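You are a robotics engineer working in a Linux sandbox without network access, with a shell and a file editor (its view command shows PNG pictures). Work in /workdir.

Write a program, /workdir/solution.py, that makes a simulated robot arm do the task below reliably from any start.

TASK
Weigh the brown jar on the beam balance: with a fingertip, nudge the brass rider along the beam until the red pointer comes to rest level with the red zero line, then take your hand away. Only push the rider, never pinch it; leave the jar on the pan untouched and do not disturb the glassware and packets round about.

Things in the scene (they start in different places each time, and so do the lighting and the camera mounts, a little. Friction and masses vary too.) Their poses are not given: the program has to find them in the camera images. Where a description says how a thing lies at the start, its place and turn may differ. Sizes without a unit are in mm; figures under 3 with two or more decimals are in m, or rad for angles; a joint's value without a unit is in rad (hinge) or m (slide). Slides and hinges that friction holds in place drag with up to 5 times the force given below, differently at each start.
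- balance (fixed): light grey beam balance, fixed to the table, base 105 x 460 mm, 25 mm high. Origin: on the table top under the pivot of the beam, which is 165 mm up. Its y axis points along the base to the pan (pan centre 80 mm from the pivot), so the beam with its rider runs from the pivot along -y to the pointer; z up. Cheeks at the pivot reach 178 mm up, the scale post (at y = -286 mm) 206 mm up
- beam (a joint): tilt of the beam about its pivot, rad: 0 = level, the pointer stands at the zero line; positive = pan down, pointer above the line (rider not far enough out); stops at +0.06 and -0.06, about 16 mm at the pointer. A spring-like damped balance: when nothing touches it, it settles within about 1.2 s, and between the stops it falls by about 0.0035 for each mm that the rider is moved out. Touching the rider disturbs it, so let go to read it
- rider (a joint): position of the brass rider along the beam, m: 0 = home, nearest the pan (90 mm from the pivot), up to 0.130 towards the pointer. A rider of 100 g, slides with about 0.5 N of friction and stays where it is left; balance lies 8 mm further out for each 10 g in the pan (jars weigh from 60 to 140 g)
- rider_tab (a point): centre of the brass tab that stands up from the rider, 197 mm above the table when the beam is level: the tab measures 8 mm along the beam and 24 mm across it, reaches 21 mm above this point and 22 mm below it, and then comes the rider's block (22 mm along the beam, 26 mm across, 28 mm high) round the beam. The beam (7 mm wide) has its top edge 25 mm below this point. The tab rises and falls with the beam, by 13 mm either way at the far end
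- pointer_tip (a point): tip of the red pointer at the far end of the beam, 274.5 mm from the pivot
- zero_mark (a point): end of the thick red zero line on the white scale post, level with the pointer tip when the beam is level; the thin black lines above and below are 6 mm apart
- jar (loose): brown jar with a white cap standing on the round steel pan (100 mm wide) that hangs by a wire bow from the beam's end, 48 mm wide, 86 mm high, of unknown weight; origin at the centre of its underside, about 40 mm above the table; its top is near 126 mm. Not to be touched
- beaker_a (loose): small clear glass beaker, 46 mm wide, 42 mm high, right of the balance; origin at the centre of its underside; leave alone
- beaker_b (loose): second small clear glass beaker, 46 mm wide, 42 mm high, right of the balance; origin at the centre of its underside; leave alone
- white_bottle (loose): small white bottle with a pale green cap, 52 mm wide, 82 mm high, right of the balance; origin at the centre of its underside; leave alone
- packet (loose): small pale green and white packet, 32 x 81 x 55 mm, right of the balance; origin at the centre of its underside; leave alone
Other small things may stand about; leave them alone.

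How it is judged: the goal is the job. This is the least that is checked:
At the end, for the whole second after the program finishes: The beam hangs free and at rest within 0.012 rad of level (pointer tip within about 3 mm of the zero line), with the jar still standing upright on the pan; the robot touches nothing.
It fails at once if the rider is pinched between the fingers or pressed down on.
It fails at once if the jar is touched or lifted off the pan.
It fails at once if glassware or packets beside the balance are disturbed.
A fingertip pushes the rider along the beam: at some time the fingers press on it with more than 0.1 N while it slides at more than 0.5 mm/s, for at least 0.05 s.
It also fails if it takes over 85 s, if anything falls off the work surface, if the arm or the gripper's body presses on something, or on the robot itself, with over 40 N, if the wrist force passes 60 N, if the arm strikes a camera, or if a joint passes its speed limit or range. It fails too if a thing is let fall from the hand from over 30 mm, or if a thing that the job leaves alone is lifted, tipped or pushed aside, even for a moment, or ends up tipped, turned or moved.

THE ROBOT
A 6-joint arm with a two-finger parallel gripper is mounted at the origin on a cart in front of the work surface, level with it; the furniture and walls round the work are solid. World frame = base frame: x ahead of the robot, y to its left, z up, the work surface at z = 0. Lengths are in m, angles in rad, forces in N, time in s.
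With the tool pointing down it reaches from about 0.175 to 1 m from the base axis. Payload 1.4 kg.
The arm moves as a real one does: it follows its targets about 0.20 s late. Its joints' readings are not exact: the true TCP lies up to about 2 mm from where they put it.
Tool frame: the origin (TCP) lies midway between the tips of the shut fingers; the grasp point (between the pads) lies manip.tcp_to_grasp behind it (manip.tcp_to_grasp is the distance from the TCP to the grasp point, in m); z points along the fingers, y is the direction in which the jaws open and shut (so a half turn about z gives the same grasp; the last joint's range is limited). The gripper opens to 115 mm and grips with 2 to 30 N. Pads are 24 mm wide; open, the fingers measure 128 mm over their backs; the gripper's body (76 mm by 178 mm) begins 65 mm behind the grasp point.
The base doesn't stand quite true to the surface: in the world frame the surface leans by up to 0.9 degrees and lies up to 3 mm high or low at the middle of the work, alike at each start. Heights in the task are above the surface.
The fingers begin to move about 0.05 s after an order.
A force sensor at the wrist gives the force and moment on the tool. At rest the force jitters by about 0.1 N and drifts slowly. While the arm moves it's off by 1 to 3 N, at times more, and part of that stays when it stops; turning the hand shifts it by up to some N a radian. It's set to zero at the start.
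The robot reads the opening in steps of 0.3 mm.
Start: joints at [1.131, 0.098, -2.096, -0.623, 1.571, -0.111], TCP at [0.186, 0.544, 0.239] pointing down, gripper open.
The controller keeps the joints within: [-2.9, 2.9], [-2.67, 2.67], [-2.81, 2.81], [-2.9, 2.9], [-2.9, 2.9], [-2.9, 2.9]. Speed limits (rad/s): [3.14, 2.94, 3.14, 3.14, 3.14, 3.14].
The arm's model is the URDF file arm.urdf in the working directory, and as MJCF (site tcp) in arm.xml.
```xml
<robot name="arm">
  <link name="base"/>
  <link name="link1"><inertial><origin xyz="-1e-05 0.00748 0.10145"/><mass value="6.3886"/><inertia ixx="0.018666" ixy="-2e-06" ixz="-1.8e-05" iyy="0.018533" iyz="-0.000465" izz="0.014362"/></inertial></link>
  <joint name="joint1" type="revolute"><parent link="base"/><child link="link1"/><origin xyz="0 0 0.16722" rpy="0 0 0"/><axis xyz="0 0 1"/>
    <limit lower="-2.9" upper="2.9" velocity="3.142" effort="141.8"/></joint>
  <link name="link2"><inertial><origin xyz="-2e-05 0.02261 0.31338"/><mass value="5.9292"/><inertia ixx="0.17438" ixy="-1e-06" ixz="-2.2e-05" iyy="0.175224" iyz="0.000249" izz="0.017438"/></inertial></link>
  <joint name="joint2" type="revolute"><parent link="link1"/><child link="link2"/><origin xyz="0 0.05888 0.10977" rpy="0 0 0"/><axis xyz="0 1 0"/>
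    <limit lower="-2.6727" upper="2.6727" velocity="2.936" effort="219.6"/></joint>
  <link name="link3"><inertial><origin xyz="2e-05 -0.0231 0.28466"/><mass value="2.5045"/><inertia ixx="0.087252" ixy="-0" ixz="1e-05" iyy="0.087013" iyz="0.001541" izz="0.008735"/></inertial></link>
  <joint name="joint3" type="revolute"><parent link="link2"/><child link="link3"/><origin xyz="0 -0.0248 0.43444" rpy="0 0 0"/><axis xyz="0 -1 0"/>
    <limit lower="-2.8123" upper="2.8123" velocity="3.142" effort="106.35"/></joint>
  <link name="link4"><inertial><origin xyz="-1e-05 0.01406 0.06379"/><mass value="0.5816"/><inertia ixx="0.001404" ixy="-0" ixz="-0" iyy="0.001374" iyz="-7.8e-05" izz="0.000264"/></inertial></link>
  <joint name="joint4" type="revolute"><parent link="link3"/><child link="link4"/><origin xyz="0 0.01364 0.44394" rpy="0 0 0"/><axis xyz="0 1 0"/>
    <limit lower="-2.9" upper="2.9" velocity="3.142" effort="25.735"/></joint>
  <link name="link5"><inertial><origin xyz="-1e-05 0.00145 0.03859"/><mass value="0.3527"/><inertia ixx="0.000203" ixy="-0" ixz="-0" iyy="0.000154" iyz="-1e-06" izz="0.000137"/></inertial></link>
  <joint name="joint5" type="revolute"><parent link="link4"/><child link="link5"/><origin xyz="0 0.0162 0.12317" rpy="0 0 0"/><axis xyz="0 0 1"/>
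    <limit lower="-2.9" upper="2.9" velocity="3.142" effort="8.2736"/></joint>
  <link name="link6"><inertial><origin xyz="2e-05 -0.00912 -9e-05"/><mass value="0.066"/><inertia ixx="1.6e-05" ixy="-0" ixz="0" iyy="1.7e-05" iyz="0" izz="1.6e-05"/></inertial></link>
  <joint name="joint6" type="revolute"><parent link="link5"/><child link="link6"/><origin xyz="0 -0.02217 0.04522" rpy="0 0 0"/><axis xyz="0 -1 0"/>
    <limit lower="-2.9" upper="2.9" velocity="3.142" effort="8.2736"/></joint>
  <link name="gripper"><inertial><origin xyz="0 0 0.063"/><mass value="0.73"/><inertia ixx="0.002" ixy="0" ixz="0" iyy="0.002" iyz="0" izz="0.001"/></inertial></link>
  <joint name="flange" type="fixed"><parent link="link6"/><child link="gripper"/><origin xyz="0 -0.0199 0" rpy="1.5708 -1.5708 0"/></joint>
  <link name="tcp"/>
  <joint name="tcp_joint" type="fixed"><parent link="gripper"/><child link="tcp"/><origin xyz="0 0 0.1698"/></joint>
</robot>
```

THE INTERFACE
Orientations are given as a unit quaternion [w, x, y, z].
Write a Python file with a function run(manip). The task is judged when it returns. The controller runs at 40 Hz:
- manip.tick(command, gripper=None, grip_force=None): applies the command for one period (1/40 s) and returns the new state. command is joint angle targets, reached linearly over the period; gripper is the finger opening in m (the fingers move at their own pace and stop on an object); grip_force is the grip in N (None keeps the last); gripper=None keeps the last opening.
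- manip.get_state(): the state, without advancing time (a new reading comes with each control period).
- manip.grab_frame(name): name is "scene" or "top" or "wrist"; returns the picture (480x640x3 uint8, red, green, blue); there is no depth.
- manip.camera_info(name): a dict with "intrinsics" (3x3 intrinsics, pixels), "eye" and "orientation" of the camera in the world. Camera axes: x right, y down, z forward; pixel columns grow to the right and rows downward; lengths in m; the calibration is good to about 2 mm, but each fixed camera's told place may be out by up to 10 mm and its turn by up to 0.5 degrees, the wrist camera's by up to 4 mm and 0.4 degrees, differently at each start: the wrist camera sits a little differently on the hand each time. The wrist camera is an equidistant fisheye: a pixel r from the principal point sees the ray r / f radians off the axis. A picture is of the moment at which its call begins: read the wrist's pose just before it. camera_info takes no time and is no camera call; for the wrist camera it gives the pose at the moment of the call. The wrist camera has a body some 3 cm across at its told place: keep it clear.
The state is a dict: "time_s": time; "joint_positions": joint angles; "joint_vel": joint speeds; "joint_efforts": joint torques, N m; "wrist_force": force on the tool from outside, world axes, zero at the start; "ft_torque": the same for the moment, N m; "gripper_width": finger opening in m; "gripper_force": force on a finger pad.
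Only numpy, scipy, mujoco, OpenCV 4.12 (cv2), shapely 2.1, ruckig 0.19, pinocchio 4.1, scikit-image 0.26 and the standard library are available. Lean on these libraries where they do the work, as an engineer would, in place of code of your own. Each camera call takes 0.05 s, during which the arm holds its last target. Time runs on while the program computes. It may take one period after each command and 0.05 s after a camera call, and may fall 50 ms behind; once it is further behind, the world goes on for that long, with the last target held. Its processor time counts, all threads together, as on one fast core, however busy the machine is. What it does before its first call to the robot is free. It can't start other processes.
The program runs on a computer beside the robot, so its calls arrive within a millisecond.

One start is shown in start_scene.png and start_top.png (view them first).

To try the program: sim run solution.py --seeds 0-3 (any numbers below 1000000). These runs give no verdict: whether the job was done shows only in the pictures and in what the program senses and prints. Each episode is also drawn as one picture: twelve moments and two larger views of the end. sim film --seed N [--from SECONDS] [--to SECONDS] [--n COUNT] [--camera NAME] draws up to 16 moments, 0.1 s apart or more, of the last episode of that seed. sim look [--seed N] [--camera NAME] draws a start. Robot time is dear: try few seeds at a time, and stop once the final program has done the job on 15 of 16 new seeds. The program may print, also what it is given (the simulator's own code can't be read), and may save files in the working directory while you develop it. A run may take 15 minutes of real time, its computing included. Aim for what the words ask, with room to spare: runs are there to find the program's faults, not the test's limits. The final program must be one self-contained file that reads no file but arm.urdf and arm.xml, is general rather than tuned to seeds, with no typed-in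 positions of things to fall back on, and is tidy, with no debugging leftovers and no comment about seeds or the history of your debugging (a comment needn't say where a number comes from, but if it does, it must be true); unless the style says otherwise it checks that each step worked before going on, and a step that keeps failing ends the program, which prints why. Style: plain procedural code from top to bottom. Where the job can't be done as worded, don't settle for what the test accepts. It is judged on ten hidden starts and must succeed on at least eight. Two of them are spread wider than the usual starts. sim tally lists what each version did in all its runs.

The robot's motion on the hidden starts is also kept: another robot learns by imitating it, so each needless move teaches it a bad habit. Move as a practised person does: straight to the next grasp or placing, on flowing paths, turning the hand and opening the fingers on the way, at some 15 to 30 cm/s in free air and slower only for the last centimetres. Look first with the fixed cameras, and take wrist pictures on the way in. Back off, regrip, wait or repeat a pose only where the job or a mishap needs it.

View /workdir/start_scene.png

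View /workdir/start_top.png

```bash
cd /workdir; ls -la; cat arm.xml; sim --help; nproc
```

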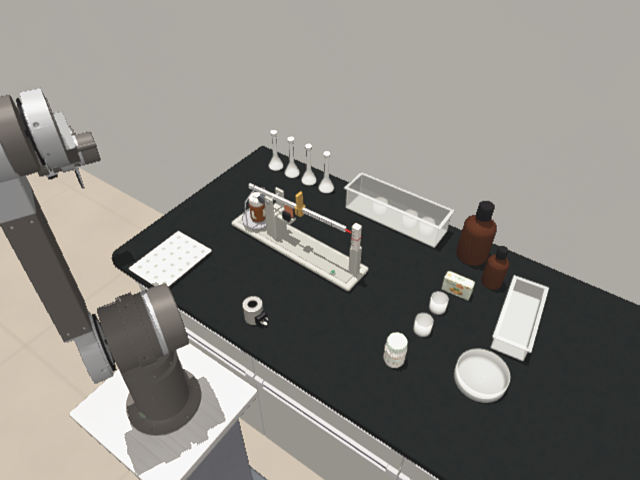

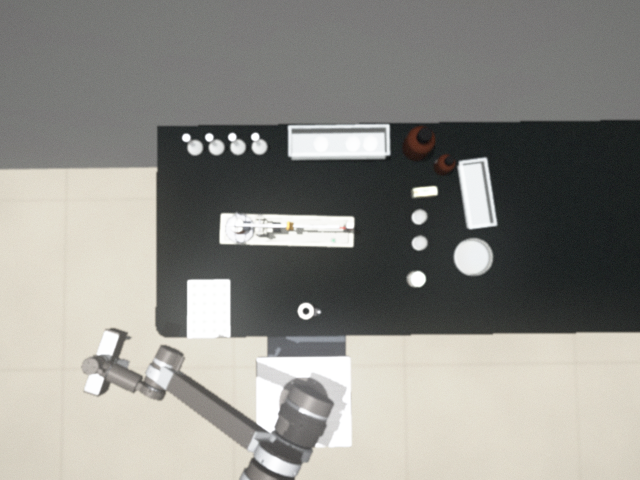

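```text
total 784
drwxr-xr-x  3 agent agent   4096 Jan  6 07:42 .
drwxr-xr-x 23 root  root    4096 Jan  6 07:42 ..
-rw-r--r--  1 agent agent   3050 Jan  1  1970 arm.urdf
-rw-r--r--  1 agent agent   2087 Jan  1  1970 arm.xml
drwxr-xr-x  2 agent agent   4096 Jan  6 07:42 pics
-rw-r--r--  1 agent agent 334381 Jan  1  1970 start_scene.png
-rw-r--r--  1 agent agent 444265 Jan  1  1970 start_top.png
<mujoco model="arm">
  <compiler angle="radian" eulerseq="XYZ"/>
  <worldbody>
    <body name="link1" pos="0 0 0.16722" euler="0 0 0">
      <joint name="joint1" axis="0 0 1" range="-2.9 2.9" armature="4.1"/>
      <inertial pos="-1e-05 0.00748 0.10145" mass="6.3886" fullinertia="0.018666 0.018533 0.014362 -2e-06 -1.8e-05 -0.000465"/>
      <body name="link2" pos="0 0.05888 0.10977" euler="0 0 0">
        <joint name="joint2" axis="0 1 0" range="-2.6727 2.6727" armature="10.9"/>
        <inertial pos="-2e-05 0.02261 0.31338" mass="5.9292" fullinertia="0.17438 0.175224 0.017438 -1e-06 -2.2e-05 0.000249"/>
        <body name="link3" pos="0 -0.0248 0.43444" euler="0 0 0">
          <joint name="joint3" axis="0 -1 0" range="-2.8123 2.8123" armature="3.72"/>
          <inertial pos="2e-05 -0.0231 0.28466" mass="2.5045" fullinertia="0.087252 0.087013 0.008735 -0 1e-05 0.001541"/>
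          <body name="link4" pos="0 0.01364 0.44394" euler="0 0 0">
            <joint name="joint4" axis="0 1 0" range="-2.9 2.9" armature="0.237"/>
            <inertial pos="-1e-05 0.01406 0.06379" mass="0.5816" fullinertia="0.001404 0.001374 0.000264 -0 -0 -7.8e-05"/>
            <body name="link5" pos="0 0.0162 0.12317" euler="0 0 0">
              <joint name="joint5" axis="0 0 1" range="-2.9 2.9" armature="0.0234"/>
              <inertial pos="-1e-05 0.00145 0.03859" mass="0.3527" fullinertia="0.000203 0.000154 0.000137 -0 -0 -1e-06"/>
              <body name="link6" pos="0 -0.02217 0.04522" euler="0 0 0">
                <joint name="joint6" axis="0 -1 0" range="-2.9 2.9" armature="0.0195"/>
                <inertial pos="2e-05 -0.00912 -9e-05" mass="0.066" fullinertia="1.6e-05 1.7e-05 1.6e-05 -0 0 0"/>
                <body name="gripper" pos="0 -0.0199 0" euler="1.5708 -1.5708 0">
                  <inertial pos="0 0 0.063" mass="0.73" diaginertia="0.002 0.002 0.001"/>
                  <site name="tcp" pos="0 0 0.1698"/>
                </body>
              </body>
            </body>
          </body>
        </body>
      </body>
    </body>
  </worldbody>
</mujoco>usage: sim [-h] {run,look,film,tally} ...

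positional arguments:
  {run,look,film,tally}

options:
  -h, --help            show this help message and exit
4
```

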